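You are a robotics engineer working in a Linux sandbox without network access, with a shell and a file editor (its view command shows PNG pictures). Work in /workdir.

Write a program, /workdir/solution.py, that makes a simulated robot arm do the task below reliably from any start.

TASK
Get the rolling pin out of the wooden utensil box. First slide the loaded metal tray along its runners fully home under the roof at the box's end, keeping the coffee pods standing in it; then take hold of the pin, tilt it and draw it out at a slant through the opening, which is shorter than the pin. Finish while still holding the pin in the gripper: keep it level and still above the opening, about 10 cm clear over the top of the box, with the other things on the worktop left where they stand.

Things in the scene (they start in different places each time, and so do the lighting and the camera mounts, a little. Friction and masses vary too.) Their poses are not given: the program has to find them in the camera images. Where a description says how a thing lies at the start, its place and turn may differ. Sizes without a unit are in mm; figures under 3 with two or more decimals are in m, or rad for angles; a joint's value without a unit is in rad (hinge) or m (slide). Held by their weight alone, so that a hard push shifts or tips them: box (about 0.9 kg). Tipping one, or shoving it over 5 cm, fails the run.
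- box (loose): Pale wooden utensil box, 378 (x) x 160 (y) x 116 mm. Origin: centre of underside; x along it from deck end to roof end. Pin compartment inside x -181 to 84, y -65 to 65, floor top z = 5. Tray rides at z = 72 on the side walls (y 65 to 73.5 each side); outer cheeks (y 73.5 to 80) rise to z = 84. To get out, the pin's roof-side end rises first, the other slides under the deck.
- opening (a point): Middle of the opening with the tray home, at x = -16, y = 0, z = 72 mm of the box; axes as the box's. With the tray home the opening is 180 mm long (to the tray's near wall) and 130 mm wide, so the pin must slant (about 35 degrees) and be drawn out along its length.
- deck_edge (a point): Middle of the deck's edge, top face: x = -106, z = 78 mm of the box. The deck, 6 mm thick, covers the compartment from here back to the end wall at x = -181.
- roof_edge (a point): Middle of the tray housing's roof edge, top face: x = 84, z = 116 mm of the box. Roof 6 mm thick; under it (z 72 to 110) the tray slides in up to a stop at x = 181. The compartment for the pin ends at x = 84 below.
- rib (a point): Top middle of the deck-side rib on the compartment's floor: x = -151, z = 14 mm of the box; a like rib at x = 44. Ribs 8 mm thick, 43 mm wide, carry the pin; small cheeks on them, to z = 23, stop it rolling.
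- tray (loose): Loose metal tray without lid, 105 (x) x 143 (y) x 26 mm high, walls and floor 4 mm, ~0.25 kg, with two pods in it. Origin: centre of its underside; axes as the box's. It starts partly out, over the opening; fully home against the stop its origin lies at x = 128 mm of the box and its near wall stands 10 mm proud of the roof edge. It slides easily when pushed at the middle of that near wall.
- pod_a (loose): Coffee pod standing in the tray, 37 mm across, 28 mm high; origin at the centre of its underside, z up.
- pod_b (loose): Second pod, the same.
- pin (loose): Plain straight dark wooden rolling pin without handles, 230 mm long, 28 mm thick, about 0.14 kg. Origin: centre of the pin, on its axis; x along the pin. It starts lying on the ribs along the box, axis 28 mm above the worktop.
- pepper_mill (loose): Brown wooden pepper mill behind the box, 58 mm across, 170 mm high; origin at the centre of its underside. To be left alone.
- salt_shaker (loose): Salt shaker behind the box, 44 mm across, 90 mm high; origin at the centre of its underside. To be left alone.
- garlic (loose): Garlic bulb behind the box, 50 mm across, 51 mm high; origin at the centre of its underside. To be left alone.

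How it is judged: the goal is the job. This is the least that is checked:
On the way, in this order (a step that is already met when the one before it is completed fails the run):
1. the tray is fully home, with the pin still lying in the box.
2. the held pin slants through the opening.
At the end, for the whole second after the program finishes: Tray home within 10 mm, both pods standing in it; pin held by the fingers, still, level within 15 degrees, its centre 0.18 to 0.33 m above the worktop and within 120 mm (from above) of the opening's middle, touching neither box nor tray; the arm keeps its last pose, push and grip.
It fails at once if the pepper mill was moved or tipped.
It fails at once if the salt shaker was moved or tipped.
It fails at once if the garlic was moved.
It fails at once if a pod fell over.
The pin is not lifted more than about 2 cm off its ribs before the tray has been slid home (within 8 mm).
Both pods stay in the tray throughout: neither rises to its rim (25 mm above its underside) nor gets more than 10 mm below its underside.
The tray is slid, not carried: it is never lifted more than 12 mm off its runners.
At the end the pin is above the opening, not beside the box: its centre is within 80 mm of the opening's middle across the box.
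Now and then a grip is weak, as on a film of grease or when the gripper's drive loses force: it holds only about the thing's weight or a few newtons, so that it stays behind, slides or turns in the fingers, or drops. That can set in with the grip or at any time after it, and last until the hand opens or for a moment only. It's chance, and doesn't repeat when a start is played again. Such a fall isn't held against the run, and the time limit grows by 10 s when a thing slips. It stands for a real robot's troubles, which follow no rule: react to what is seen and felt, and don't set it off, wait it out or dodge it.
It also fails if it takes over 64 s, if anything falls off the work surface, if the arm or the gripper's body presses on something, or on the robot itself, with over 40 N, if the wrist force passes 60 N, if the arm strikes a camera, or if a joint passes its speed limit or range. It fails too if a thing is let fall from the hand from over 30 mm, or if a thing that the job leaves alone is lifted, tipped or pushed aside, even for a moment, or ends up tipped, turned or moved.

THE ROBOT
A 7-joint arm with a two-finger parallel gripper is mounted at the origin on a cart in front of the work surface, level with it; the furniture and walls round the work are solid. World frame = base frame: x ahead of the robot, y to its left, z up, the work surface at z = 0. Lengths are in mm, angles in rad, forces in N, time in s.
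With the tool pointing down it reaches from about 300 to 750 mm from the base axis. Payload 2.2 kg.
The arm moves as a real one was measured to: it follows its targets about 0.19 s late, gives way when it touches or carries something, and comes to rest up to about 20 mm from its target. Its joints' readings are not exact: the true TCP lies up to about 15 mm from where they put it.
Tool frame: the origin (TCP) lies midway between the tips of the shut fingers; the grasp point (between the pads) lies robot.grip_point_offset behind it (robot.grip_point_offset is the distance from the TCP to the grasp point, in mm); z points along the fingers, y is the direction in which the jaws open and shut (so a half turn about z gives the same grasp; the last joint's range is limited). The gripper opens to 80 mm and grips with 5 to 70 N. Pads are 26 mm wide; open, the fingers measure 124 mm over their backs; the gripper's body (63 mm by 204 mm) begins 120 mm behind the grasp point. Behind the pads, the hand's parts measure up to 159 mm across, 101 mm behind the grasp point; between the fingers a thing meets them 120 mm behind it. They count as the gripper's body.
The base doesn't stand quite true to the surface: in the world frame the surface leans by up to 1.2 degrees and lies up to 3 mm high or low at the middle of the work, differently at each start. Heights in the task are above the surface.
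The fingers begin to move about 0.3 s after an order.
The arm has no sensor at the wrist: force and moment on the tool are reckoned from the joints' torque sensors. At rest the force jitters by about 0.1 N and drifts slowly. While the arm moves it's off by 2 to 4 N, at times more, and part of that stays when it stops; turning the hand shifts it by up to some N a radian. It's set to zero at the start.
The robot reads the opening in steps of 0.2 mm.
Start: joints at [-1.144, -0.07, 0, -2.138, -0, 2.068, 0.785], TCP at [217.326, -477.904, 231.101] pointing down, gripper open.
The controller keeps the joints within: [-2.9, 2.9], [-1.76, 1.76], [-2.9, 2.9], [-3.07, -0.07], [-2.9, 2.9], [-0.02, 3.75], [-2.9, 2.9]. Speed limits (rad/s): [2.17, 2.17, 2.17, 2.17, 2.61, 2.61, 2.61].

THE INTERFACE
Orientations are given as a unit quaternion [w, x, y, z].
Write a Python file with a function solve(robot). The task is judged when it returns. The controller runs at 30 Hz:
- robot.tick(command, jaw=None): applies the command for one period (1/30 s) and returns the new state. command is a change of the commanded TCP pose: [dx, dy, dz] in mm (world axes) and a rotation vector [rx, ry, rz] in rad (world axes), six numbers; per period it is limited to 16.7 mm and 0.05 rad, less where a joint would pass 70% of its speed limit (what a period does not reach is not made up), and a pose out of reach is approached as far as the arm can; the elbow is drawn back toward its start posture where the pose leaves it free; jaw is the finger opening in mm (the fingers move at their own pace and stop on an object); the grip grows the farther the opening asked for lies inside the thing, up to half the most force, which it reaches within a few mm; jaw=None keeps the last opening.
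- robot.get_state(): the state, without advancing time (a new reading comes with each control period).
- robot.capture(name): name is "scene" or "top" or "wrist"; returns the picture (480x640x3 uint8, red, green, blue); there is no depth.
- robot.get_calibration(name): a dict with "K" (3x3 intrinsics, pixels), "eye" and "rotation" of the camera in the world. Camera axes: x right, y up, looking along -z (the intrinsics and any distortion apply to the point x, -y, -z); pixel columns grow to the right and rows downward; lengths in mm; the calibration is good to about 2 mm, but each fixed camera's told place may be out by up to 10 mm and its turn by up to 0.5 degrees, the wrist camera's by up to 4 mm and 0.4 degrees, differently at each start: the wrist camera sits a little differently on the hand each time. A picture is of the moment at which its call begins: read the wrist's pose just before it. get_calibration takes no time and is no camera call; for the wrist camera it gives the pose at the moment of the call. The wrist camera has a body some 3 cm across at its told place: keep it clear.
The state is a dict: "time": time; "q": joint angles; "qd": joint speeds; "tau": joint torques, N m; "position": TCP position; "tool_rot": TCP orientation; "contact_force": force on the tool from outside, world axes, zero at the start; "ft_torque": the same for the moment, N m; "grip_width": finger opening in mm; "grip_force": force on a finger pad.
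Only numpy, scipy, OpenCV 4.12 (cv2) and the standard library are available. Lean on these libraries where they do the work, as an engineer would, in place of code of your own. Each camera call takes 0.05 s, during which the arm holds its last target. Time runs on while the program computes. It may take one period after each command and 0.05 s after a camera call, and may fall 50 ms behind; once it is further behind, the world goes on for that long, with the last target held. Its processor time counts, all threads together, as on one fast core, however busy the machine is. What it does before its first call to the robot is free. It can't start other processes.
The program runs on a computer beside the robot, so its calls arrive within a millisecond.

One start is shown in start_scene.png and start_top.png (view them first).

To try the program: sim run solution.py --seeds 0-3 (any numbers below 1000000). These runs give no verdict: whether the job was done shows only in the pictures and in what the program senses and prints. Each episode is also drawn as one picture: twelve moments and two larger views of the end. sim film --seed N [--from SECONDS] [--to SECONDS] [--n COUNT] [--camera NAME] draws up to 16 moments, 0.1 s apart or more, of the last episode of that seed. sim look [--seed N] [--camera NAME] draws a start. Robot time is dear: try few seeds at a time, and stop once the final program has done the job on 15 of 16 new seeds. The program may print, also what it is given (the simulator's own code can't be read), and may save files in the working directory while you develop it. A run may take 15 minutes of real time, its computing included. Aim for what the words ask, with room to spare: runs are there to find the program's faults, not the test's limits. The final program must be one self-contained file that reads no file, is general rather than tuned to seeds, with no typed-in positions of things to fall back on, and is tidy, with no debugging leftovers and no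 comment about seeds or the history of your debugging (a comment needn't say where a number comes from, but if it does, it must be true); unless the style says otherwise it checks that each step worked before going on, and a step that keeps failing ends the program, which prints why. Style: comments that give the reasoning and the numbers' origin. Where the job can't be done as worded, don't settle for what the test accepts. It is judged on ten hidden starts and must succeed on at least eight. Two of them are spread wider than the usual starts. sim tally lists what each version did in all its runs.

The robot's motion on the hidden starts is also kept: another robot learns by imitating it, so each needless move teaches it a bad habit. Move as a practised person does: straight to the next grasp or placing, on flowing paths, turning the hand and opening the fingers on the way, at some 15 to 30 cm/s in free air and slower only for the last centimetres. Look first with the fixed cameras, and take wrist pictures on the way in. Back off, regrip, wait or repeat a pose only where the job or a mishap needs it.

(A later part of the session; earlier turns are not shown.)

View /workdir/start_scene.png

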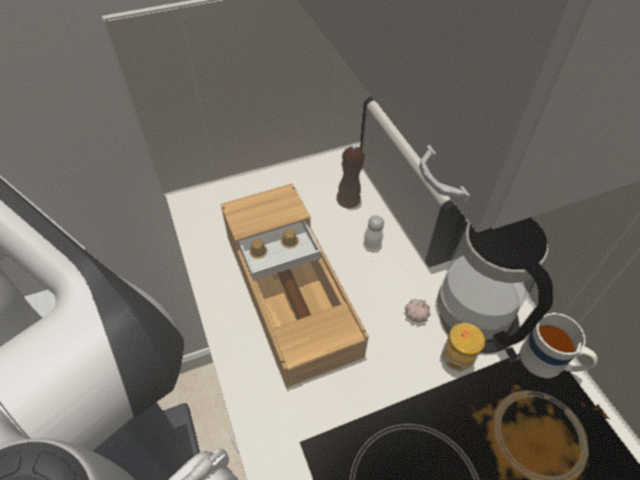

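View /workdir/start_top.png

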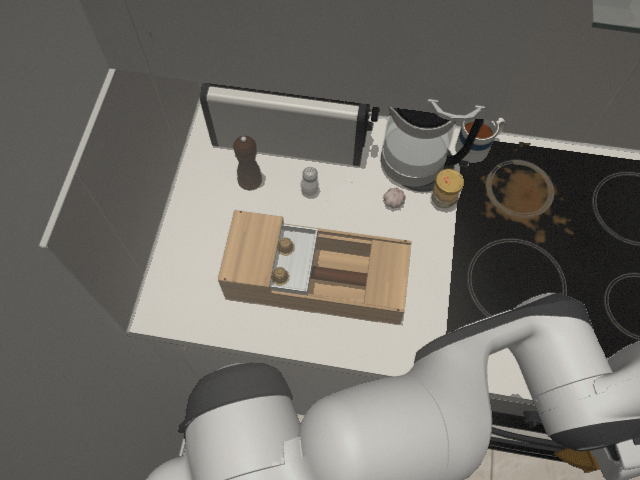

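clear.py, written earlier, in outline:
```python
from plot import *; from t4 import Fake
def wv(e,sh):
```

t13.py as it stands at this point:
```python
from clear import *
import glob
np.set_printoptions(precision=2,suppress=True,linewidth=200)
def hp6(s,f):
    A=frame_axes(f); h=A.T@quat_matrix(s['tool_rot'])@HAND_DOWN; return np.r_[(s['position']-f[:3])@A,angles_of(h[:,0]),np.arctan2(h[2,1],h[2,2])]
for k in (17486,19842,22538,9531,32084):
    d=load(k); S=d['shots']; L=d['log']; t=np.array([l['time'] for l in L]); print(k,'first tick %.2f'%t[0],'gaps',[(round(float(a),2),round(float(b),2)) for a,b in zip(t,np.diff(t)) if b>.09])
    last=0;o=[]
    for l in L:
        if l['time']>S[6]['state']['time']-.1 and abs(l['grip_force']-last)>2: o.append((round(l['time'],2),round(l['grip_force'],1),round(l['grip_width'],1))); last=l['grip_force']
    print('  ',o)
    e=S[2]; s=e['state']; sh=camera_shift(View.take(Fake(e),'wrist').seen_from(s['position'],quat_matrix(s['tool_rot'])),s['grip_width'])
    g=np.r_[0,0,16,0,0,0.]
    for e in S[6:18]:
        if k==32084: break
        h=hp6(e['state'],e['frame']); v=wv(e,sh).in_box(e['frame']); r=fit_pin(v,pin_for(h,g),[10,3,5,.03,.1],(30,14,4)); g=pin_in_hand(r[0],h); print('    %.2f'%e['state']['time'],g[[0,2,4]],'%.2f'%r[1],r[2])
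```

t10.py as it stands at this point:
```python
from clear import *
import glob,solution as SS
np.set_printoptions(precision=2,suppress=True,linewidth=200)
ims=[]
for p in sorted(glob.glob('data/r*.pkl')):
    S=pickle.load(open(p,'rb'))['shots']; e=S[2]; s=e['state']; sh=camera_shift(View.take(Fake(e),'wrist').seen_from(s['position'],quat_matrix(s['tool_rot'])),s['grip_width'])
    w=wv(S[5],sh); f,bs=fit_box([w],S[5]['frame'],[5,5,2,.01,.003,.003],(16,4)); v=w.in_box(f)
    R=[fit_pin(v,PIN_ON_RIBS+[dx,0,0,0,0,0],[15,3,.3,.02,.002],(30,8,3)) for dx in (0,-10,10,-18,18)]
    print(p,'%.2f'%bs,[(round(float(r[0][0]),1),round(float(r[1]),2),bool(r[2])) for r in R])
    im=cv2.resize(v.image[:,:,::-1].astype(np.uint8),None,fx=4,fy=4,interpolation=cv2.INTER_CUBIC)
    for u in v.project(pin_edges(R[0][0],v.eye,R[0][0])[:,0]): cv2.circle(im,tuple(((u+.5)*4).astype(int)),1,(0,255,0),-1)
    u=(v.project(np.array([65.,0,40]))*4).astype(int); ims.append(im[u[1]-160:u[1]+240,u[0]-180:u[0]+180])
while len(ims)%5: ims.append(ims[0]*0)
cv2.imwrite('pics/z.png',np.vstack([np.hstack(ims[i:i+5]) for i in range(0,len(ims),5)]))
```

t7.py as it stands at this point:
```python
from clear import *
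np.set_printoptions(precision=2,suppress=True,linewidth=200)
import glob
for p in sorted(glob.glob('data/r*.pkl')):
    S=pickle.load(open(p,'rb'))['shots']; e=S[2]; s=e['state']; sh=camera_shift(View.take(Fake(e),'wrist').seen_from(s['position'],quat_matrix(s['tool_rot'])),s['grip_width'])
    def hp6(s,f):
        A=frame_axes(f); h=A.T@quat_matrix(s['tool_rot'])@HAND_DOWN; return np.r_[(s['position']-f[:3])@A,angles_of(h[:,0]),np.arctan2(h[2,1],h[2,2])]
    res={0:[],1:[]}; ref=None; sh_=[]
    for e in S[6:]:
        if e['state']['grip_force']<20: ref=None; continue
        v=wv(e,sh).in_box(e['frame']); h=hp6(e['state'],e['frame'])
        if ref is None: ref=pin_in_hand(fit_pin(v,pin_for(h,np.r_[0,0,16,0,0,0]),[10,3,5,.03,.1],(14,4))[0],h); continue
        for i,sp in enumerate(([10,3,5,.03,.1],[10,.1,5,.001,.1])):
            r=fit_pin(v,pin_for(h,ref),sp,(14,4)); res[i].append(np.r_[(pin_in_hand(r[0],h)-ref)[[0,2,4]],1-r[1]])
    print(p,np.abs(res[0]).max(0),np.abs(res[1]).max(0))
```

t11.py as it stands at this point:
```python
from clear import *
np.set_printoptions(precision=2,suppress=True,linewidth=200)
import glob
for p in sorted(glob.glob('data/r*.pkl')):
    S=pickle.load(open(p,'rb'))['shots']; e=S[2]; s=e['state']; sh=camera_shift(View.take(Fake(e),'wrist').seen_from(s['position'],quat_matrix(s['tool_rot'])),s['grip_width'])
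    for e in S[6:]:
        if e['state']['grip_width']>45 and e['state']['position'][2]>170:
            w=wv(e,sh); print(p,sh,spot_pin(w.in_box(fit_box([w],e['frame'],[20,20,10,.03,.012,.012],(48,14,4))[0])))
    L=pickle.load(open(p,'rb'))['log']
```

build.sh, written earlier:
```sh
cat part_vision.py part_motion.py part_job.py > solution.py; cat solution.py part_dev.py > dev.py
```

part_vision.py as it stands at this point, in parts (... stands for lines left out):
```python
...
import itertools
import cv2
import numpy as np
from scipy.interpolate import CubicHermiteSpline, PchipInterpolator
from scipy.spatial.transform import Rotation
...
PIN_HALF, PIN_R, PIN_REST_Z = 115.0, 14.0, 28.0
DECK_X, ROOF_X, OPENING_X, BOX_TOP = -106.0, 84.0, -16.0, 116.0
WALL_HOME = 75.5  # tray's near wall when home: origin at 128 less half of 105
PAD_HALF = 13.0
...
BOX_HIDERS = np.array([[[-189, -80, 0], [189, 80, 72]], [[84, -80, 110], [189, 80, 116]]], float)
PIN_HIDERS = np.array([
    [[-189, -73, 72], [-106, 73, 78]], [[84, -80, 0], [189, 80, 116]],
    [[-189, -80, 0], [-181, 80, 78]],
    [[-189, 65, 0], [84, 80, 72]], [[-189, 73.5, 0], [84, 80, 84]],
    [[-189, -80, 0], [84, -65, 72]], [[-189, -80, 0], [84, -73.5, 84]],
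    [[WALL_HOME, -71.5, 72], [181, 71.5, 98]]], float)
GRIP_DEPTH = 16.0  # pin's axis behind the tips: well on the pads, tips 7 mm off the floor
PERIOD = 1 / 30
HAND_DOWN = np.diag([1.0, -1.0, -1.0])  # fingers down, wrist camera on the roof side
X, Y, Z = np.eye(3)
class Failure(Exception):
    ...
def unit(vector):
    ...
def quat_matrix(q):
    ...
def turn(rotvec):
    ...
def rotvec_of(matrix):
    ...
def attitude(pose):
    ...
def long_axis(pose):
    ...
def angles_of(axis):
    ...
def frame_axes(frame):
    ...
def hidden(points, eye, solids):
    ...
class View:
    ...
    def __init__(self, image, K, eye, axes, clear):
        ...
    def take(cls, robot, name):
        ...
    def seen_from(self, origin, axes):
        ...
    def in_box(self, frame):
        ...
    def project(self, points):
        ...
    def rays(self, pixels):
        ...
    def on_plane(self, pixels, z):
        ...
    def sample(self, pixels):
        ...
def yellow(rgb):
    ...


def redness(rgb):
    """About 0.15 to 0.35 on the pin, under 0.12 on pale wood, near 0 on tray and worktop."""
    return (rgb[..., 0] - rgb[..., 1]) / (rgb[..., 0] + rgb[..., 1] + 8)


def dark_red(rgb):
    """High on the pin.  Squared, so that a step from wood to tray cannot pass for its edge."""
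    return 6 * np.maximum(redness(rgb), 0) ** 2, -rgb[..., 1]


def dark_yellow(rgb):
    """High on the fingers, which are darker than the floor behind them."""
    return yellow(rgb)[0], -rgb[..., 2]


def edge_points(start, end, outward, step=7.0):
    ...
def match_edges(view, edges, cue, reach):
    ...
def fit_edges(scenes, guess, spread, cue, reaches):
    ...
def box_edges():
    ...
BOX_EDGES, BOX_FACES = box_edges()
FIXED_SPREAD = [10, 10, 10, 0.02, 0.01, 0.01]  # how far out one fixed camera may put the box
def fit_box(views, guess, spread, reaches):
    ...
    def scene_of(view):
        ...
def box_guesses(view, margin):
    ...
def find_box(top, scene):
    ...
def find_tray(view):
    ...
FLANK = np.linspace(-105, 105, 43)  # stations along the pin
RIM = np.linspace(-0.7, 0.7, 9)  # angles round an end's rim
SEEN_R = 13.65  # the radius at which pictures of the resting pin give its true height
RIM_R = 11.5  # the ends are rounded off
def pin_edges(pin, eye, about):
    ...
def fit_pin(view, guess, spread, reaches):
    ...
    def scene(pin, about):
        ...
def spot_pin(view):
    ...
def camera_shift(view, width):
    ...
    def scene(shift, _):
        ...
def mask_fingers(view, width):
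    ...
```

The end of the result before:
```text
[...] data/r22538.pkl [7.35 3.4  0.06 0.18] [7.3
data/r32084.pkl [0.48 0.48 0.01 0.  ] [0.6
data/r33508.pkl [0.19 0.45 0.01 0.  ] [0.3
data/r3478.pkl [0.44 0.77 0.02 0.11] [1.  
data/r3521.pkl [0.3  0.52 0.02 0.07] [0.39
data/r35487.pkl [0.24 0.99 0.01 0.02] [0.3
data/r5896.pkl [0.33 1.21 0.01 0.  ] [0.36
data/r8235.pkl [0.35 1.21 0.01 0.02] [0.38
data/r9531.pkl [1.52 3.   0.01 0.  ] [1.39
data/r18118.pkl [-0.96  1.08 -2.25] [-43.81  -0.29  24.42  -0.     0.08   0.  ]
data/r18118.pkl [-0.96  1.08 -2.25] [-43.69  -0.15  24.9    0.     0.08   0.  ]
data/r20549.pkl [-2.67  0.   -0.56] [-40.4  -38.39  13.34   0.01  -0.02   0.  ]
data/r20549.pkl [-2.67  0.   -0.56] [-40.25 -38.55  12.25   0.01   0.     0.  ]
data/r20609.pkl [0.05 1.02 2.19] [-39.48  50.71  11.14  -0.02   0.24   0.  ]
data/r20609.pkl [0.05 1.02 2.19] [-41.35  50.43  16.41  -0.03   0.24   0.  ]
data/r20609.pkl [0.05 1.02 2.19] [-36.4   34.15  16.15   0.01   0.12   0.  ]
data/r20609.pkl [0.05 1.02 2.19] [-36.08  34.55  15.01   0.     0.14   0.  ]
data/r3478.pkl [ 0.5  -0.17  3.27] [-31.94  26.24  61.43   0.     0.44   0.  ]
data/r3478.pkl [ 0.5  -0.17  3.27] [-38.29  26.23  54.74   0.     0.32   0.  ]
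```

```bash
cd /workdir; cat > t14.py <<'E'
from clear import *
d=load(19842); ims=[]
for e in d['shots'][8:13]:
    im=e['wrist'][10:110,290:380,::-1]; ims.append(cv2.resize(im,None,fx=4,fy=4,interpolation=cv2.INTER_CUBIC))
    if abs(e['state']['time']-9.9)<.05:
        c=cv2.GaussianBlur(e['wrist'].astype(np.float32),(5,5),.8)[15:60:2,330]; print(np.c_[c,redness(c)*100].round().astype(int))
cv2.imwrite('pics/z.png',np.hstack(ims))
E
python3 t14.py
```

View /workdir/pics/z.png

```text
[[ 75  62  46   9]
 [ 75  62  45   9]
 [ 76  62  45  10]
 [ 77  62  45  10]
 [ 78  63  46  10]
 [ 79  65  46  10]
 [ 86  66  47  12]
 [105  69  45  19]
 [116  71  45  23]
 [119  73  46  23]
 [121  74  47  23]
 [122  74  48  23]
 [122  74  48  23]
 [122  74  48  23]
 [123  75  48  23]
 [124  76  48  23]
 [124  76  48  23]
 [125  77  49  23]
 [126  77  49  23]
 [127  78  49  23]
 [128  79  50  23]
 [128  79  50  23]
 [129  79  50  23]]
```

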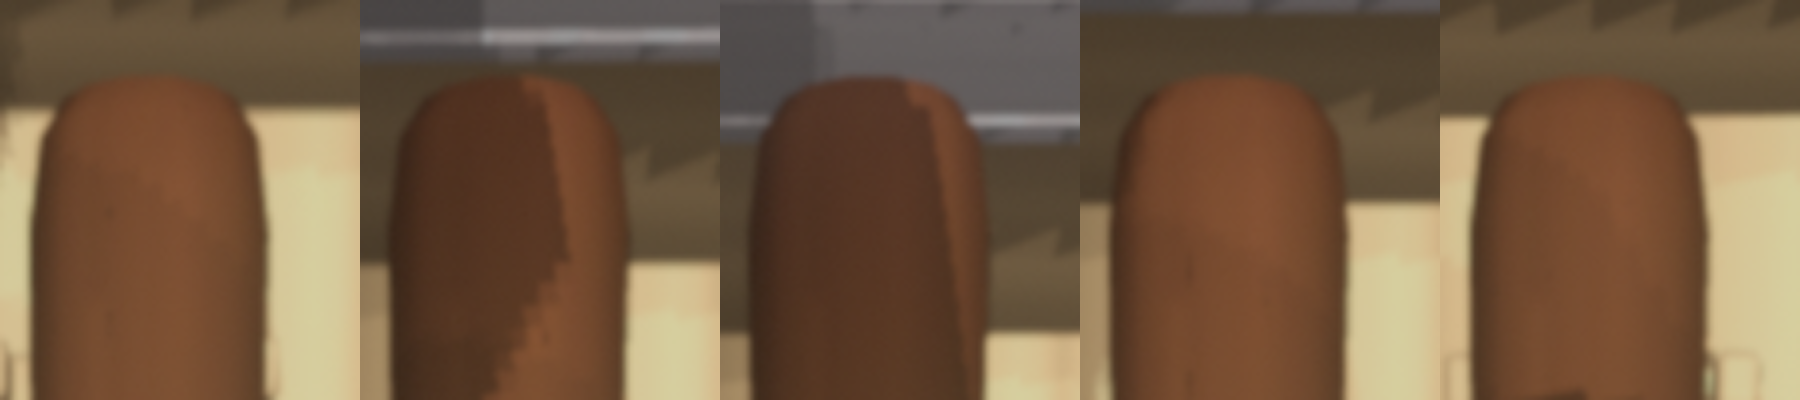

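```bash
cd /workdir; python3 - <<'E'
s=open('part_vision.py').read()
a=s.index('def dark_red('); b=s.index('def dark_yellow')
s=s[:a]+'''def pin_red(rgb):
    """High on the pin.

    The ratio is squared so that a step from wood to tray cannot pass for the pin's edge.
    The pin has about 1.6 times as much red as green, so the linear measure is near zero on
    it in light and shade alike, and below zero on all that is behind it.
    """
    return 6 * np.maximum(redness(rgb), 0) ** 2, rgb[..., 0] - 1.6 * rgb[..., 1]


'''+s[b:]
s=s.replace('dark_red','pin_red')
open('part_vision.py','w').write(s)
E
sh build.sh; python3 t13.py | grep -v gaps | cut -c1-60 | sed -n 14,26p; python3 t10.py | cut -c1-75;  python3 t7.py | cut -c1-42; python3 t11.py
```

```bash
cd /workdir; sed -n '/^# ----* motion/,$p' solution.py; awk 'length>100' solution.py | wc -l
```

```text
   [(7.78, 6.4, 26.4), (7.82, 35.0, 25.0), (8.2, 21.8, 24.5)
    7.82 [ 3.05 15.76  0.01] 0.98 True
    8.23 [ 2.99 15.47  0.01] 1.00 True
    8.65 [ 2.77 12.16 -0.04] 1.00 True
    9.07 [ 2.94 11.47 -0.04] 0.98 True
    9.48 [ 2.71 11.26 -0.04] 1.00 True
    9.90 [ 3.04 11.32 -0.04] 0.98 True
    10.32 [ 2.85 11.46 -0.04] 1.00 True
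    10.73 [ 2.47 11.47 -0.04] 1.00 True
    11.15 [ 2.46 11.44 -0.04] 1.00 True
    11.87 [ 4.82 11.46 -0.05] 1.00 True
    12.92 [ 1.42 16.42  0.  ] 0.98 True
    13.33 [ 1.16 16.89  0.  ] 1.00 True
data/r11184.pkl 0.86 [(-47.9, 1.0, True), (-48.0, 1.0, True), (-47.9, 1.0, 
data/r13292.pkl 0.86 [(-44.2, 1.0, True), (-44.2, 1.0, True), (-44.2, 1.0, 
data/r14486.pkl 0.81 [(-50.2, 1.0, True), (-50.2, 1.0, True), (-38.5, 0.95,
data/r17486.pkl 0.93 [(-43.1, 1.0, True), (-43.2, 1.0, True), (-43.0, 1.0, 
data/r18118.pkl 0.96 [(-41.3, 1.0, True), (-41.3, 1.0, True), (-41.3, 1.0, 
data/r19842.pkl 0.83 [(-59.0, 1.0, True), (-59.0, 1.0, True), (-59.0, 1.0, 
data/r20549.pkl 0.81 [(-42.2, 1.0, True), (-42.2, 1.0, True), (-42.2, 1.0, 
data/r20609.pkl 0.87 [(-45.3, 1.0, True), (-45.3, 1.0, True), (-45.3, 1.0, 
data/r21264.pkl 1.00 [(-52.1, 1.0, True), (-52.1, 1.0, True), (-52.1, 1.0, 
data/r22538.pkl 0.86 [(-41.5, 1.0, True), (-41.5, 1.0, True), (-38.5, 1.0, 
data/r32084.pkl 0.91 [(-56.3, 1.0, True), (-56.3, 1.0, True), (-38.6, 0.92,
data/r33508.pkl 0.91 [(-50.6, 1.0, True), (-50.6, 1.0, True), (-38.5, 0.95,
data/r3478.pkl 0.99 [(-43.6, 1.0, True), (-43.6, 1.0, True), (-43.6, 1.0, T
data/r3521.pkl 0.95 [(-41.8, 1.0, True), (-41.9, 1.0, True), (-41.8, 1.0, T
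data/r35487.pkl 0.87 [(-50.7, 1.0, True), (-50.8, 1.0, True), (-50.7, 1.0, 
data/r5896.pkl 0.87 [(-44.8, 1.0, True), (-44.8, 1.0, True), (-38.5, 0.97, 
data/r8235.pkl 0.85 [(-43.9, 1.0, True), (-43.9, 1.0, True), (-43.9, 1.0, T
data/r9531.pkl 0.88 [(-43.6, 1.0, True), (-43.6, 1.0, True), (-43.6, 1.0, T
data/r11184.pkl [0.44 1.36 0.02 0.02] [0.3
data/r13292.pkl [0.3  1.15 0.02 0.02] [2.6
data/r14486.pkl [0.34 1.3  0.01 0.  ] [0.4
data/r17486.pkl [1.23 3.16 0.04 0.  ] [1.1
data/r18118.pkl [0.51 1.54 0.01 0.  ] [0.4
data/r19842.pkl [0.35 0.9  0.01 0.02] [0.3
data/r20549.pkl [1.94 3.28 0.05 0.04] [1.9
data/r20609.pkl [2.18 4.82 0.09 0.06] [1.7
data/r21264.pkl [1.03 0.76 0.03 0.06] [0.4
data/r22538.pkl [1.64 2.92 0.07 0.  ] [1.6
data/r32084.pkl [0.34 0.28 0.01 0.  ] [0.6
data/r33508.pkl [0.13 0.19 0.   0.  ] [0.3
data/r3478.pkl [0.28 0.58 0.01 0.  ] [1.05
data/r3521.pkl [0.23 0.35 0.01 0.  ] [0.44
data/r35487.pkl [0.29 1.25 0.01 0.  ] [0.4
data/r5896.pkl [0.26 0.85 0.01 0.  ] [0.31
data/r8235.pkl [0.24 1.4  0.01 0.  ] [0.32
data/r9531.pkl [1.52 3.01 0.01 0.  ] [1.48
data/r18118.pkl [-0.96  1.08 -2.25] [-42.59  -0.51  19.13   0.     0.09   0.  ]
data/r18118.pkl [-0.96  1.08 -2.25] [-42.45  -0.34  20.16   0.     0.08   0.  ]
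data/r20549.pkl [-2.67  0.   -0.56] [-38.67 -38.91   9.4    0.01  -0.04   0.  ]
data/r20549.pkl [-2.67  0.   -0.56] [-38.67 -39.11   8.03   0.01  -0.01   0.  ]
data/r20609.pkl [0.05 1.02 2.19] [-38.71  51.17   6.06  -0.02   0.19   0.  ]
data/r20609.pkl [0.05 1.02 2.19] [-41.03  50.79  13.67  -0.02   0.17   0.  ]
data/r20609.pkl [0.05 1.02 2.19] [-35.04  34.34  12.06   0.01   0.12   0.  ]
data/r20609.pkl [0.05 1.02 2.19] [-34.71  34.87  10.59   0.     0.14   0.  ]
data/r3478.pkl [ 0.5  -0.17  3.27] [-30.61  26.41  57.32   0.     0.44   0.  ]
data/r3478.pkl [ 0.5  -0.17  3.27] [-36.28  26.47  49.08   0.     0.34   0.  ]
```

```text
# -------------------------------------------------------------------- motion

def limited(vector, most):
    return vector * min(1.0, most / (np.linalg.norm(vector) + 1e-12))


def hand_in_world(pose, frame):
    axes = frame_axes(frame)
    return frame[:3] + axes @ pose[:3], axes @ attitude(pose) @ HAND_DOWN


def clear_of_cupboard(pose, frame):
    """The pose, rolled back about the grasp point if need be to keep the wrist off the cupboard.

    A wall cupboard overhangs the worktop.  Triangulated from the fixed cameras, its handle
    comes to about 615 mm ahead of the base and its underside is about 445 mm up.  The
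    wrist's housing ends some 390 mm behind the tips and is some 60 mm in radius; 30 mm more
    is left for the arm's errors.  The pin being round, the roll does not matter to it.
    """
    position, tool = hand_in_world(pose, frame)
    wrist = position - 390 * tool[:, 2]
    top = wrist[2] + 50 * np.hypot(*tool[:2, 2])
    excess = wrist[0] - (615 - 60 - 30) - 6 * max(425 - top, 0)  # lower down it passes under
    if excess <= 0 or abs(tool[0, 1]) < 0.5:
        return pose
    rolled = np.array(pose, float)
    rolled[5] -= excess / (390 * tool[0, 1])
    rolled[:3] += GRIP_DEPTH * (attitude(pose) - attitude(rolled))[:, 2]
    return rolled


class Arm:
    """Follows smooth paths given in the box's frame.

    Joint friction leaves the arm some 7 mm from its target, as much as the pin has to
    spare, so a PID loop compares the hand with where the plan was one lag ago.
    """
    LAG = 0.2
    # The arm answers like 0.1 s of dead time and a spring of about 10 rad/s; these gains
    # keep the loop round it well damped.
    KP, KI, KD = 0.25, 3.5, 0.04

    def __init__(self, robot, frame):
        self.robot, self.state = robot, robot.get_state()
        self.frame = frame  # best estimate of the box
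        self.eased_frame = frame.copy()  # trails it, so that a new estimate makes no jerk
        self.jaw = None
        self.sent = self.state["position"].copy(), quat_matrix(self.state["tool_rot"])
        self.plan, self.velocity = self.pose(), np.zeros(6)
        # Unwrap the yaw so that the turn to the box leaves the last joint nearest mid-range.
        q = self.state["q"]
        last_joint = q[6] + np.arctan2(frame[1], frame[0]) - q[0] + self.plan[3]
        self.plan[3] -= 2 * np.pi * np.round(last_joint / (2 * np.pi))
        self.trim, self.error, self.error_rate = np.zeros((3, 6))
        self.history = [np.r_[self.time, self.plan, frame]]
        self.force = self.force_before = self.state["contact_force"]

    @property
    def time(self):
        return self.robot.get_state()["time"]

    def pose(self):
        """The measured pose of the hand."""
        axes = frame_axes(self.frame)
        hand = axes.T @ quat_matrix(self.state["tool_rot"]) @ HAND_DOWN
        return np.r_[(self.state["position"] - self.frame[:3]) @ axes,
                     angles_of(hand[:, 0]), np.arctan2(hand[2, 1], hand[2, 2])]

    def pressing(self, limit):
        """Whether the force has changed by over `limit` N since the present move began.

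        The reading is off by many N after the hand has turned, so only a change counts.
        """
        return np.linalg.norm(self.force - self.force_before) > limit

    def stop(self):
        """Give up the move and the pressure built up in it."""
        self.plan, self.velocity, self.trim = self.pose(), np.zeros(6), np.zeros(6)
        self.eased_frame = self.frame.copy()
        self.history = [np.r_[self.time, self.plan, self.frame]]
        self.error, self.error_rate = np.zeros((2, 6))
        for _ in self.hold(0.15):  # the command had run on ahead: bring it back at once
            pass

    def step(self):
        """Command the planned pose for one period."""
        self.state = self.robot.get_state()
        now = self.state["time"]
        elapsed = max(now + PERIOD - self.history[-1][0], PERIOD)
        self.eased_frame += 0.2 * (self.frame - self.eased_frame)
        self.history = self.history[-12:] + [np.r_[now + PERIOD, self.plan, self.eased_frame]]
        past = np.array(self.history)
        due = np.array([np.interp(now - self.LAG, past[:, 0], column) for column in past.T[1:]])
        position, rotation = hand_in_world(due[:6], due[6:])
        error = np.r_[position - self.state["position"],
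                      rotvec_of(rotation @ quat_matrix(self.state["tool_rot"]).T)]
        self.error_rate += 0.7 * ((error - self.error) / elapsed - self.error_rate)
        self.error = error
        # The trim need cover no more than the 20 mm by which the arm may fall short.
        self.trim += self.KI * min(elapsed, 0.09) * error
        self.trim = np.r_[limited(self.trim[:3], 22.0), limited(self.trim[3:], 0.08)]
        fix = self.trim + self.KP * error + self.KD * self.error_rate
        position, rotation = hand_in_world(self.plan, self.eased_frame)
        # Stay inside the controller's limits, which would drop the excess unannounced.
        move = limited(position + fix[:3] - self.sent[0], 16.0)
        spin = limited(rotvec_of(turn(fix[3:]) @ rotation @ self.sent[1].T), 0.049)
        self.sent = self.sent[0] + move, turn(spin) @ self.sent[1]
        self.state = self.robot.tick(np.r_[move, spin], self.jaw)
        self.force = self.force + 0.4 * (self.state["contact_force"] - self.force)

    def follow(self, durations, poses, end_velocity=(0, 0, 0)):
        """Flow on from the present plan through the poses; yields the time left each period."""
        times = np.r_[0, np.cumsum(durations)]
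        poses = np.vstack([self.plan] + [clear_of_cupboard(pose, self.frame) for pose in poses])
        slopes = PchipInterpolator(times, poses)(times, 1)  # no overshoot between poses
        slopes[0], slopes[-1] = self.velocity, np.r_[end_velocity, 0, 0, 0]
        path = CubicHermiteSpline(times, poses, slopes)
        t, self.force_before = 0.0, self.force
        while t < times[-1]:
            # Make up the time a picture took, but not a long pause.
            t = min(t + min(self.time + PERIOD - self.history[-1][0], 0.09), times[-1])
            self.plan, self.velocity = path(t), path(t, 1)
            self.step()
            yield times[-1] - t

    def move(self, durations, poses, end_velocity=(0, 0, 0), limit=20.0):
        """Follow a path; returns False if it was given up because the hand met something."""
        for _ in self.follow(durations, poses, end_velocity):
            if self.pressing(limit):
                self.stop()
                return False
        return True

    def hold(self, seconds):
        """Keep the planned pose; yields each period."""
        self.velocity = np.zeros(6)
        end = self.time + seconds
        while self.time < end:
            self.step()
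            yield

    def time_to(self, pose, speed, least=0.4):
        """A duration for the way to a pose at a mean speed, turning at 0.9 rad/s at most."""
        way = np.asarray(pose) - self.plan
        return max(np.linalg.norm(way[:3]) / speed, np.linalg.norm(way[3:]) / 0.9, least)


# ------------------------------------------------------------------- the job

JAW_OPEN = 52.0  # 12 mm free each side of the pin, and the fingers' backs clear the walls
JAW_TIGHT = 42.0  # for a pin that has rolled towards a wall
PUSH_SLANT = 0.14  # tips lead: the fingers clear the roof and the camera sees its edge
PUSH_Z = 83.0  # puts the tips' leading corners at the middle of the wall (72 to 98)
PUSH_END = WALL_HOME - PAD_HALF + 3.5  # a little past the stop: the arm's give takes it up
HOME_SLACK = 4.0  # the wall is seen to about 2 mm
GRIP_FIRM, GRIP_LOOSE = 25.0, 5.0  # N on a pad: a sound grip reads 35, the pin weighs 1.4
PIN_ON_RIBS = np.array([-48.5, 0, PIN_REST_Z, 0, 0, 0])  # mid-compartment; 17 mm play in x
FINAL_PIN = np.array([OPENING_X, 0, BOX_TOP + 100 + PIN_R, 0, 0, 0])  # 10 cm clear of the box

# The way out, as (seconds, x and z of the pin's deck-side end, slant in degrees).  It is
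# smoothed from a search for the widest clearance at each slant.  The narrowest place is
# near 20 degrees, with some 6 mm each to the deck above, the rib below and the tray ahead.
WAY_OUT = np.array([
    (0.45, -166, 34, 5), (0.45, -163, 33.5, 12), (0.40, -157, 32, 17.5), (0.30, -150, 30.5, 21),
    (0.30, -141, 29, 25), (0.30, -123, 32, 30),  # the high end is over the roof: draw it along
    (0.28, -100, 39, 35), (0.28, -82, 64, 33),  # the low end leaves the deck and rises
    (0.35, -86, 118, 22)])


def pin_in_hand(pin, hand):
    return np.r_[(pin[:3] - hand[:3]) @ attitude(hand), pin[3:] - hand[3:]]


def pin_for(hand, grip):
    return np.r_[hand[:3] + attitude(hand) @ grip[:3], hand[3:] + grip[3:]]


def hand_for(pin, grip):
    hand = pin - grip
    hand[:3] = pin[:3] - attitude(hand) @ grip[:3]
    return hand


def low_end(pin):
    """The middle of the pin's deck-side end."""
    return pin[:3] - PIN_HALF * long_axis(pin)


def under_deck(pin):
    x, y, z = low_end(pin)
    return x < DECK_X + 20 and abs(y) < 65 and z < 66


def floor_under(pin):
    """The least height of what the pin lies on: the box's floor, or the worktop."""
    return 5.0 if abs(pin[1]) < 80 and abs(pin[0]) < 189 else 0.0


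def grasp_for(pin):
    """The hand's pose and opening for taking the pin at its centre, where gravity won't turn it."""
    pin, grip = np.r_[pin[:5], 0], np.r_[0, 0, GRIP_DEPTH, 0, 0, 0]
    inside = abs(pin[1]) < 72
    wall_y = np.sign(pin[1]) * (65 if inside else 80)  # the face of the nearer side wall
    to_wall = np.sign(pin[1]) * (1 if inside else -1)
    room = to_wall * (wall_y - pin[1]) - JAW_TIGHT / 2 - 4  # behind a 4 mm fingertip
    if room > 28 or abs(pin[0]) > 200 or pin[2] > 90:
        hand, opening = hand_for(pin, grip), JAW_OPEN
    else:
        # It has rolled near that wall.  Lean the hand away until the finger's back, which
        # thickens by 0.36 mm per mm, clears the wall's top, and keep the tip off the wall.
        pin[5] = to_wall * np.arctan(max(0.36 - max(room, 0) / (100 - pin[2]), 0))
        hand, opening = hand_for(pin, grip), JAW_TIGHT
        hand[1] -= to_wall * max(opening / 2 + 1 - to_wall * (wall_y - hand[1]), 0)
    hand[2] = max(hand[2], floor_under(pin) + 2 + opening / 2 * abs(np.sin(pin[5])))
    return hand, opening


def way_out(pin):
    """The pin's poses from where it lies to the finish, and the seconds to each."""
    if under_deck(pin):
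        poses, seconds = [], []
        for duration, x, z, degrees in WAY_OUT:
            slant = np.radians(degrees)
            if slant > pin[4] + 0.03 or z > 60:  # a leaning pin joins the way part-way
                # One lying beside the ribs stays just clear of their cheeks until it is past.
                off = np.clip((30 - degrees) / 10, 0, 1) if z < 35 else 0.0
                poses.append([x + PIN_HALF * np.cos(slant), off * np.clip(pin[1], -33, 33),
                              z + PIN_HALF * np.sin(slant), 0, slant, off * pin[5]])
                seconds.append(duration if seconds else max(duration, 0.45))
        return np.vstack([pin, poses, FINAL_PIN]), np.r_[0, seconds, 0.9]
    # A dropped pin with nothing over it: up, drawing its lower end away from any corner.
    lifted = pin + np.r_[np.clip(60 * pin[4], -20, 20) * long_axis(pin) + 25 * Z, 0, 0, 0]
    clear = lifted.copy()
    clear[2] = max(lifted[2] + 30, BOX_TOP + 40 + PIN_HALF * abs(np.sin(pin[4])))
    far = max(np.linalg.norm(FINAL_PIN[:3] - clear[:3]) / 150, abs(pin[3]) / 0.8, 0.8)
    return (np.array([pin, lifted, clear, FINAL_PIN]),
            np.array([0, 0.5, 0.2 + (clear[2] - lifted[2]) / 200, far]))


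class Job:
    def __init__(self, robot):
        self.robot = robot
        top, scene = View.take(robot, "top"), View.take(robot, "scene")
        state = robot.get_state()
        fingers = View.take(robot, "wrist")
        fingers = fingers.seen_from(state["position"], quat_matrix(state["tool_rot"]))
        self.camera_shift = camera_shift(fingers, state["grip_width"])
        frame = find_box(top, scene)
        # Measure the tray against the box as the same camera sees it.  Of two readings take
        # the nearer: starting the push early is harmless, landing in the tray is not.
        walls = [find_tray(view.in_box(fit_box([view], frame, FIXED_SPREAD, (10, 4))[0]))
                 for view in (top, scene)]
        self.wall = min((wall for wall in walls if wall is not None), default=None)
        if self.wall is None:
            raise Failure("the fixed cameras do not show the tray")
        self.arm = Arm(robot, frame)
        self.grip = None  # the pin's pose in the hand
        self.grip_seen = None  # the same as the pictures give it, biases and all
        self.last_view = None  # the picture in which the grip was last checked

    # ---- looking ----

    def look(self, rough=False):
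        """Take a wrist picture and refit the box to it.

        Returns the view in the box's frame, and whether the box was recognised in it.
        """
        self.arm.state = state = self.robot.get_state()
        view = View.take(self.robot, "wrist")
        tool = quat_matrix(state["tool_rot"])
        view.eye += tool @ self.camera_shift
        mask_fingers(view.seen_from(state["position"], tool), state["grip_width"])
        if rough:  # fixed cameras and joint readings together may be 30 mm out
            frame, share = fit_box([view], self.arm.frame, [20, 20, 10, 0.03, 0.012, 0.012],
                                   (48, 14, 4))
        else:
            frame, share = fit_box([view], self.arm.frame, [5, 5, 2, 0.01, 0.003, 0.003], (16, 4))
        if share > 0.5:
            self.arm.frame = frame
        return view.in_box(self.arm.frame), share > 0.5

    def look_at_box(self, rough=False):
        """A view in which the box was recognised; steps up for a wider one if need be."""
        for _ in range(3):
            view, recognised = self.look(rough)
            if recognised:
                return view
            rough = True
            self.arm.move([0.6], [self.arm.plan + [0, 0, 30, 0, 0, 0]])
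        raise Failure("the wrist camera does not show the box")

    def look_at_grip(self):
        """The pin's pose in the hand as a new picture gives it, or None."""
        view, _ = self.look()
        self.last_view, hand = view, self.arm.pose()
        expected = pin_for(hand, self.grip if self.grip_seen is None else self.grip_seen)
        spread = [10, 3, 5, 0.03, 0.1]
        best = fit_pin(view, expected, spread, (14, 4))
        if best[1] < 0.75 or not best[2]:  # it may have slid or swung out of that search
            for swing in (0, -0.3, 0.3):
                fit = fit_pin(view, expected + [0, 0, 0, 0, swing, 0], spread, (60, 14, 4))
                if fit[1] + 0.1 * fit[2] > best[1] + 0.1 * best[2] + 0.05:
                    best = fit
        return pin_in_hand(best[0], hand) if best[1] > 0.5 else None

    # ---- the tray ----

    def slide_tray_home(self):
        """Push the tray with both fingertips, which keeps it square between its cheeks.

        Ends on the way back to the pin, and returns the view that showed the tray home.
        """
        arm = self.arm

        def at(x, z=PUSH_Z):
            return [x, 0, z, 0, PUSH_SLANT, 0]

        # From here the camera has the roof's edge in sight wherever the tray stands.
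        arm.jaw = JAW_OPEN
        lookout = at(max(self.wall - 50, -45), 175)
        if not arm.move([arm.time_to(lookout, 210)], [lookout], (50, 0, -100), limit=35):
            raise Failure("the hand met something on its way to the box")
        self.look_at_box(rough=True)
        arm.move([0.45], [at(self.wall - 36, 122)], (20, 0, -110))
        self.wall = min(self.wall, find_tray(self.look_at_box()) or self.wall)
        for _ in range(3):
            # Meet the wall at about 5 cm/s and ease into the stop, so that the pods keep
            # their feet.  The tray takes 1 to 2 N; 7 N would soon be shoving the box.
            touch = min(self.wall - PAD_HALF, PUSH_END - 12)
            if arm.move([0.5, 0.3, max((PUSH_END - 8 - touch) / 75, 0.15), 0.35],
                        [at(touch - 12, PUSH_Z + 3), at(touch), at(PUSH_END - 8), at(PUSH_END)],
                        limit=7):
                for _ in arm.hold(0.4):  # let the lagging hand arrive
                    if arm.pose()[0] > PUSH_END - 1.5 or arm.pressing(5):
                        break
            if arm.pose()[0] > PUSH_END - 15:
                arm.move([0.7], [[-12, 0, 74, 0, 0.04, 0]], (-110, 0, -70))
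            else:  # stopped short: step back and up to see why
                arm.move([0.7], [at(max(arm.plan[0] - 35, -60), 130)])
            view = self.look_at_box()
            self.wall = find_tray(view)
            if self.wall is None:
                raise Failure("the wrist camera does not show the tray")
            if self.wall > WALL_HOME - HOME_SLACK:
                return view
            print(f"the tray is {WALL_HOME - self.wall:.0f} mm short of home; pushing again")
        raise Failure("the tray will not slide home")

    # ---- the pin ----

    def resting_pin(self, view, guess):
        """The pin's pose if the view shows it lying on its ribs, else None."""
        guess = np.r_[guess[0], PIN_ON_RIBS[1:]]
        # The tray may hide its end; the picture taken on gripping looks under the tray.
        pin, share, _ = fit_pin(view, guess, [15, 3, 0.3, 0.02, 0.002], (30, 8, 3))
        return pin if share > 0.7 else None

    def still_pin(self):
        """The dropped pin's pose as seen from here once it has stopped rolling, or None."""
        before, misses = None, 0
        for _ in range(20):
            for _ in self.arm.hold(0.2):
                pass
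            pin = spot_pin(self.look(rough=True)[0])
            misses += pin is None
            if misses == 3:
                return None
            if pin is not None and before is not None and abs(pin - before)[:2].max() < 4:
                break
            before = pin
        return pin

    def search_pin(self):
        """Rise, find a dropped pin wherever it lies, and come down to just above it."""
        arm = self.arm
        arm.jaw = JAW_OPEN
        front = -np.sign(frame_axes(arm.frame)[0, 1])  # the box's side that faces the robot
        for y in (0, 120 * front):  # over the box, then down its front, which can hide the pin
            lookout = np.array([-70, y, 205, 0, 0.17, 0])
            if arm.plan[2] < 130:  # straight up out of the box first
                clear = np.r_[arm.plan[:2], 140, arm.plan[3:] / 2]
                arm.move([arm.time_to(clear, 170, 0.5), arm.time_to(lookout, 400)], [clear, lookout])
            else:
                arm.move([arm.time_to(lookout, 170, 0.6)], [lookout])
            pin = self.still_pin()
            if pin is not None:
                break
        else:
            raise Failure("the dropped pin is nowhere to be seen")
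        if pin[1] * front < -80:
            raise Failure("the pin has fallen behind the box, among the things to be left alone")
        # Height and slant come from the pin's width in the picture, so look again from near.
        hand, arm.jaw = grasp_for(pin)
        over = hand + np.r_[60 * attitude(hand)[:, 2], 0, 0, 0]  # back along the fingers
        high = np.r_[over[:2], max(over[2] + 15, 150), over[3:]]
        arm.move([arm.time_to(high, 170, 0.6), 0.3 + (high[2] - over[2]) / 200], [high, over],
                 (0, 0, -25))
        view, _ = self.look()
        near, share, _ = fit_pin(view, pin, [15, 10, 15, 0.05, 0.08], (24, 8, 3))
        if share > 0.6:
            pin = near
        if np.allclose(pin[:5], PIN_ON_RIBS[:5], rtol=0, atol=[15, 5, 6, 0.04, 0.1]):
            pin[[2, 4]] = PIN_REST_Z, 0  # back on its ribs, whose height is known
        # Neither end can be below the floor.
        lowest = floor_under(pin) + PIN_R
        pin[2] = max(pin[2], lowest)
        steepest = np.arcsin(min((pin[2] - lowest + 2) / PIN_HALF, 1))
        pin[4] = np.clip(pin[4], -steepest, steepest)
        return pin

    def grasp(self, pin):
        """Close on the pin; returns its pose once it is firmly held, else None."""
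        arm = self.arm
        hand, arm.jaw = grasp_for(pin)
        speed = 75 if arm.jaw == JAW_OPEN else 35  # slowly where a wall is near
        for left in arm.follow([arm.time_to(hand, speed, 0.5)], [hand]):
            if arm.pressing(12):
                arm.stop()
                print("the fingers met something on their way to the pin")
                return None
            if left < 0.1:  # the fingers start 0.3 s late, the hand arrives 0.2 s late
                arm.jaw = 0.0
        for _ in arm.hold(1.0):
            if arm.state["grip_force"] > GRIP_FIRM:
                break
        if not self.holding() or arm.state["grip_force"] < GRIP_LOOSE:
            print("the fingers did not close firmly on the pin")
            return None
        hand = arm.pose()
        self.grip, self.grip_seen = pin_in_hand(np.r_[pin[:5], hand[5]], hand), None
        self.grip[[1, 3]] = 0  # the pads centre and align it
        self.grip_seen = self.look_at_grip()
        if self.grip_seen is None:
            print("the pin is not to be seen in the fingers")
            return None
        # The picture is best along the pin; height and slant are known better from how it lay.
        self.grip[0] = self.grip_seen[0]
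        if abs(self.grip_seen[2] - self.grip[2]) > 4:  # unless the fingers have shifted it
            self.grip[2] = self.grip_seen[2]
        arm.trim[2] += 5  # the sag from its weight and from the joints' friction reversing
        return pin_for(arm.pose(), self.grip)

    def holding(self):
        return 20 < self.arm.state["grip_width"] < 32  # 28 mm, less the pads' give

    def slipped(self, felt):
        """Look at the pin in the hand; if it has moved, take up its new pose.

        As light and shade move over it, a steady pin seems to shift by up to 3 mm and 0.06
        rad, so small shifts are believed only if the grip was `felt` to give.
        """
        seen = self.look_at_grip()
        if seen is None:
            return True
        change = (seen - self.grip_seen) * [1, 0, 1, 0, 1, 0]
        slide, swing = (1.5, 0.03) if felt else (5.0, 0.1)
        if abs(change[:3]).max() < slide and abs(change[4]) < swing:
            return False
        self.grip, self.grip_seen = self.grip + change, seen
        self.grip[4] = np.clip(self.grip[4], -0.5, 0.5)  # the hand can follow no further
        return True

    def carry(self, poses, seconds, down_to=None):
        """Take the pin through the poses, watching the grip.

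        When it is being set down, `down_to` is the height at which to stop, and a weak grip
        is no news.  Returns how many of the poses were passed, after one of "done", "lost",
        "blocked", "loose" (no force), "slipping" and "shifted" (but firmly held again).
        """
        arm = self.arm
        seconds = np.r_[max(seconds[0], 0.4), seconds[1:], 0.35]  # the last: the hand's lag
        hands = [hand_for(pose, self.grip) for pose in (*poses, poses[-1])]
        looked = firm = touched = arm.time
        gave = False
        for left in arm.follow(seconds, hands):
            passed = min(int((np.cumsum(seconds) <= seconds.sum() - left).sum()), len(poses))
            force = arm.state["grip_force"]
            firm = arm.time if force > GRIP_LOOSE else firm
            touched = arm.time if force > 0.1 else touched
            if not self.holding() or arm.time - touched > 0.2:
                return "lost", passed
            if arm.pressing(15):
                arm.stop()
                return "blocked", passed
            if down_to is not None and pin_for(arm.pose(), self.grip)[2] < down_to:
                break
            loose = down_to is None and arm.time - firm > 0.25
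            regained, gave = gave and force > GRIP_FIRM, force <= GRIP_FIRM
            if loose or regained or arm.time - looked > 0.35 or left == 0:
                if self.slipped(regained) or loose:
                    return "loose" if loose else "shifted" if regained else "slipping", passed
                looked = arm.time
        return "done", len(poses)

    def draw_out(self, pin):
        """Draw the held pin out to the finish; returns whether it got there.

        If the grip fails, the pin is taken back the way it came: a fresh grip needs the
        hand opened, and the pin must not be let fall.
        """
        poses, seconds = way_out(pin)
        outcome, passed = self.carry(poses[1:], seconds[1:])
        # Go on, once, with a pin still well between the pads if the grip has come back or
        # the pin is all but out.
        seated = self.grip[2] > 7 and abs(self.grip[0]) < 30 and abs(self.grip[4]) < 0.4
        if seated and (outcome == "shifted" or outcome == "slipping" and passed >= len(poses) - 3):
            print("the pin has moved in the fingers; going on with its new pose")
            ahead = min(passed + 1, len(poses) - 1)
            outcome, more = self.carry(poses[ahead:], seconds[ahead:])
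            passed = ahead - 1 + more
        if outcome == "done":
            return True
        print(f"pin {outcome} on the way out; taking it afresh")
        back, back_seconds = poses[passed::-1], np.r_[0.5, seconds[passed:0:-1]]
        down = pin[2] + 8  # near enough to where it lay to let go, without pressing on it
        for _ in range(12):  # planned anew each time the pin moves in the hand
            if outcome == "lost" or len(back) == 0 or pin_for(self.arm.pose(), self.grip)[2] < down:
                break
            outcome, passed = self.carry(back, back_seconds, down)
            if outcome not in ("slipping", "shifted"):
                break
            back, back_seconds = back[passed:], back_seconds[passed:]
        return False

    def let_go(self, pin):
        """Open the hand; returns the pin's pose if it lies on its ribs below, else None."""
        arm = self.arm
        if arm.state["grip_width"] < 20 or arm.plan[2] > 60 and arm.state["grip_force"] < 0.1:
            return None  # already gone: open on the way up, clear of it
        arm.jaw = JAW_OPEN if abs(arm.plan[1]) < 12 else JAW_TIGHT
        for _ in arm.hold(1.0):
            if arm.state["grip_width"] > arm.jaw - 2:
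                break
        return self.resting_pin(self.look()[0], pin)

    def run(self):
        view = self.slide_tray_home()
        pin = self.resting_pin(view, PIN_ON_RIBS)
        for _ in range(5):  # a retry takes some 10 s of the 64
            if pin is None:
                pin = self.search_pin()
            held = self.grasp(pin)
            if held is not None and self.draw_out(held):
                break
            pin = self.let_go(pin)
        else:
            raise Failure("the pin could not be got out in five tries")
        wall = find_tray(self.last_view)
        if wall is not None and wall < WALL_HOME - 2 * HOME_SLACK:
            raise Failure("the pin is out, but the tray has been knocked back from home")
        print("done: the tray is home and the pin is held level over the opening")


def solve(robot):
    try:
        Job(robot).run()
    except Failure as why:
        print("stopped:", why)
2
```

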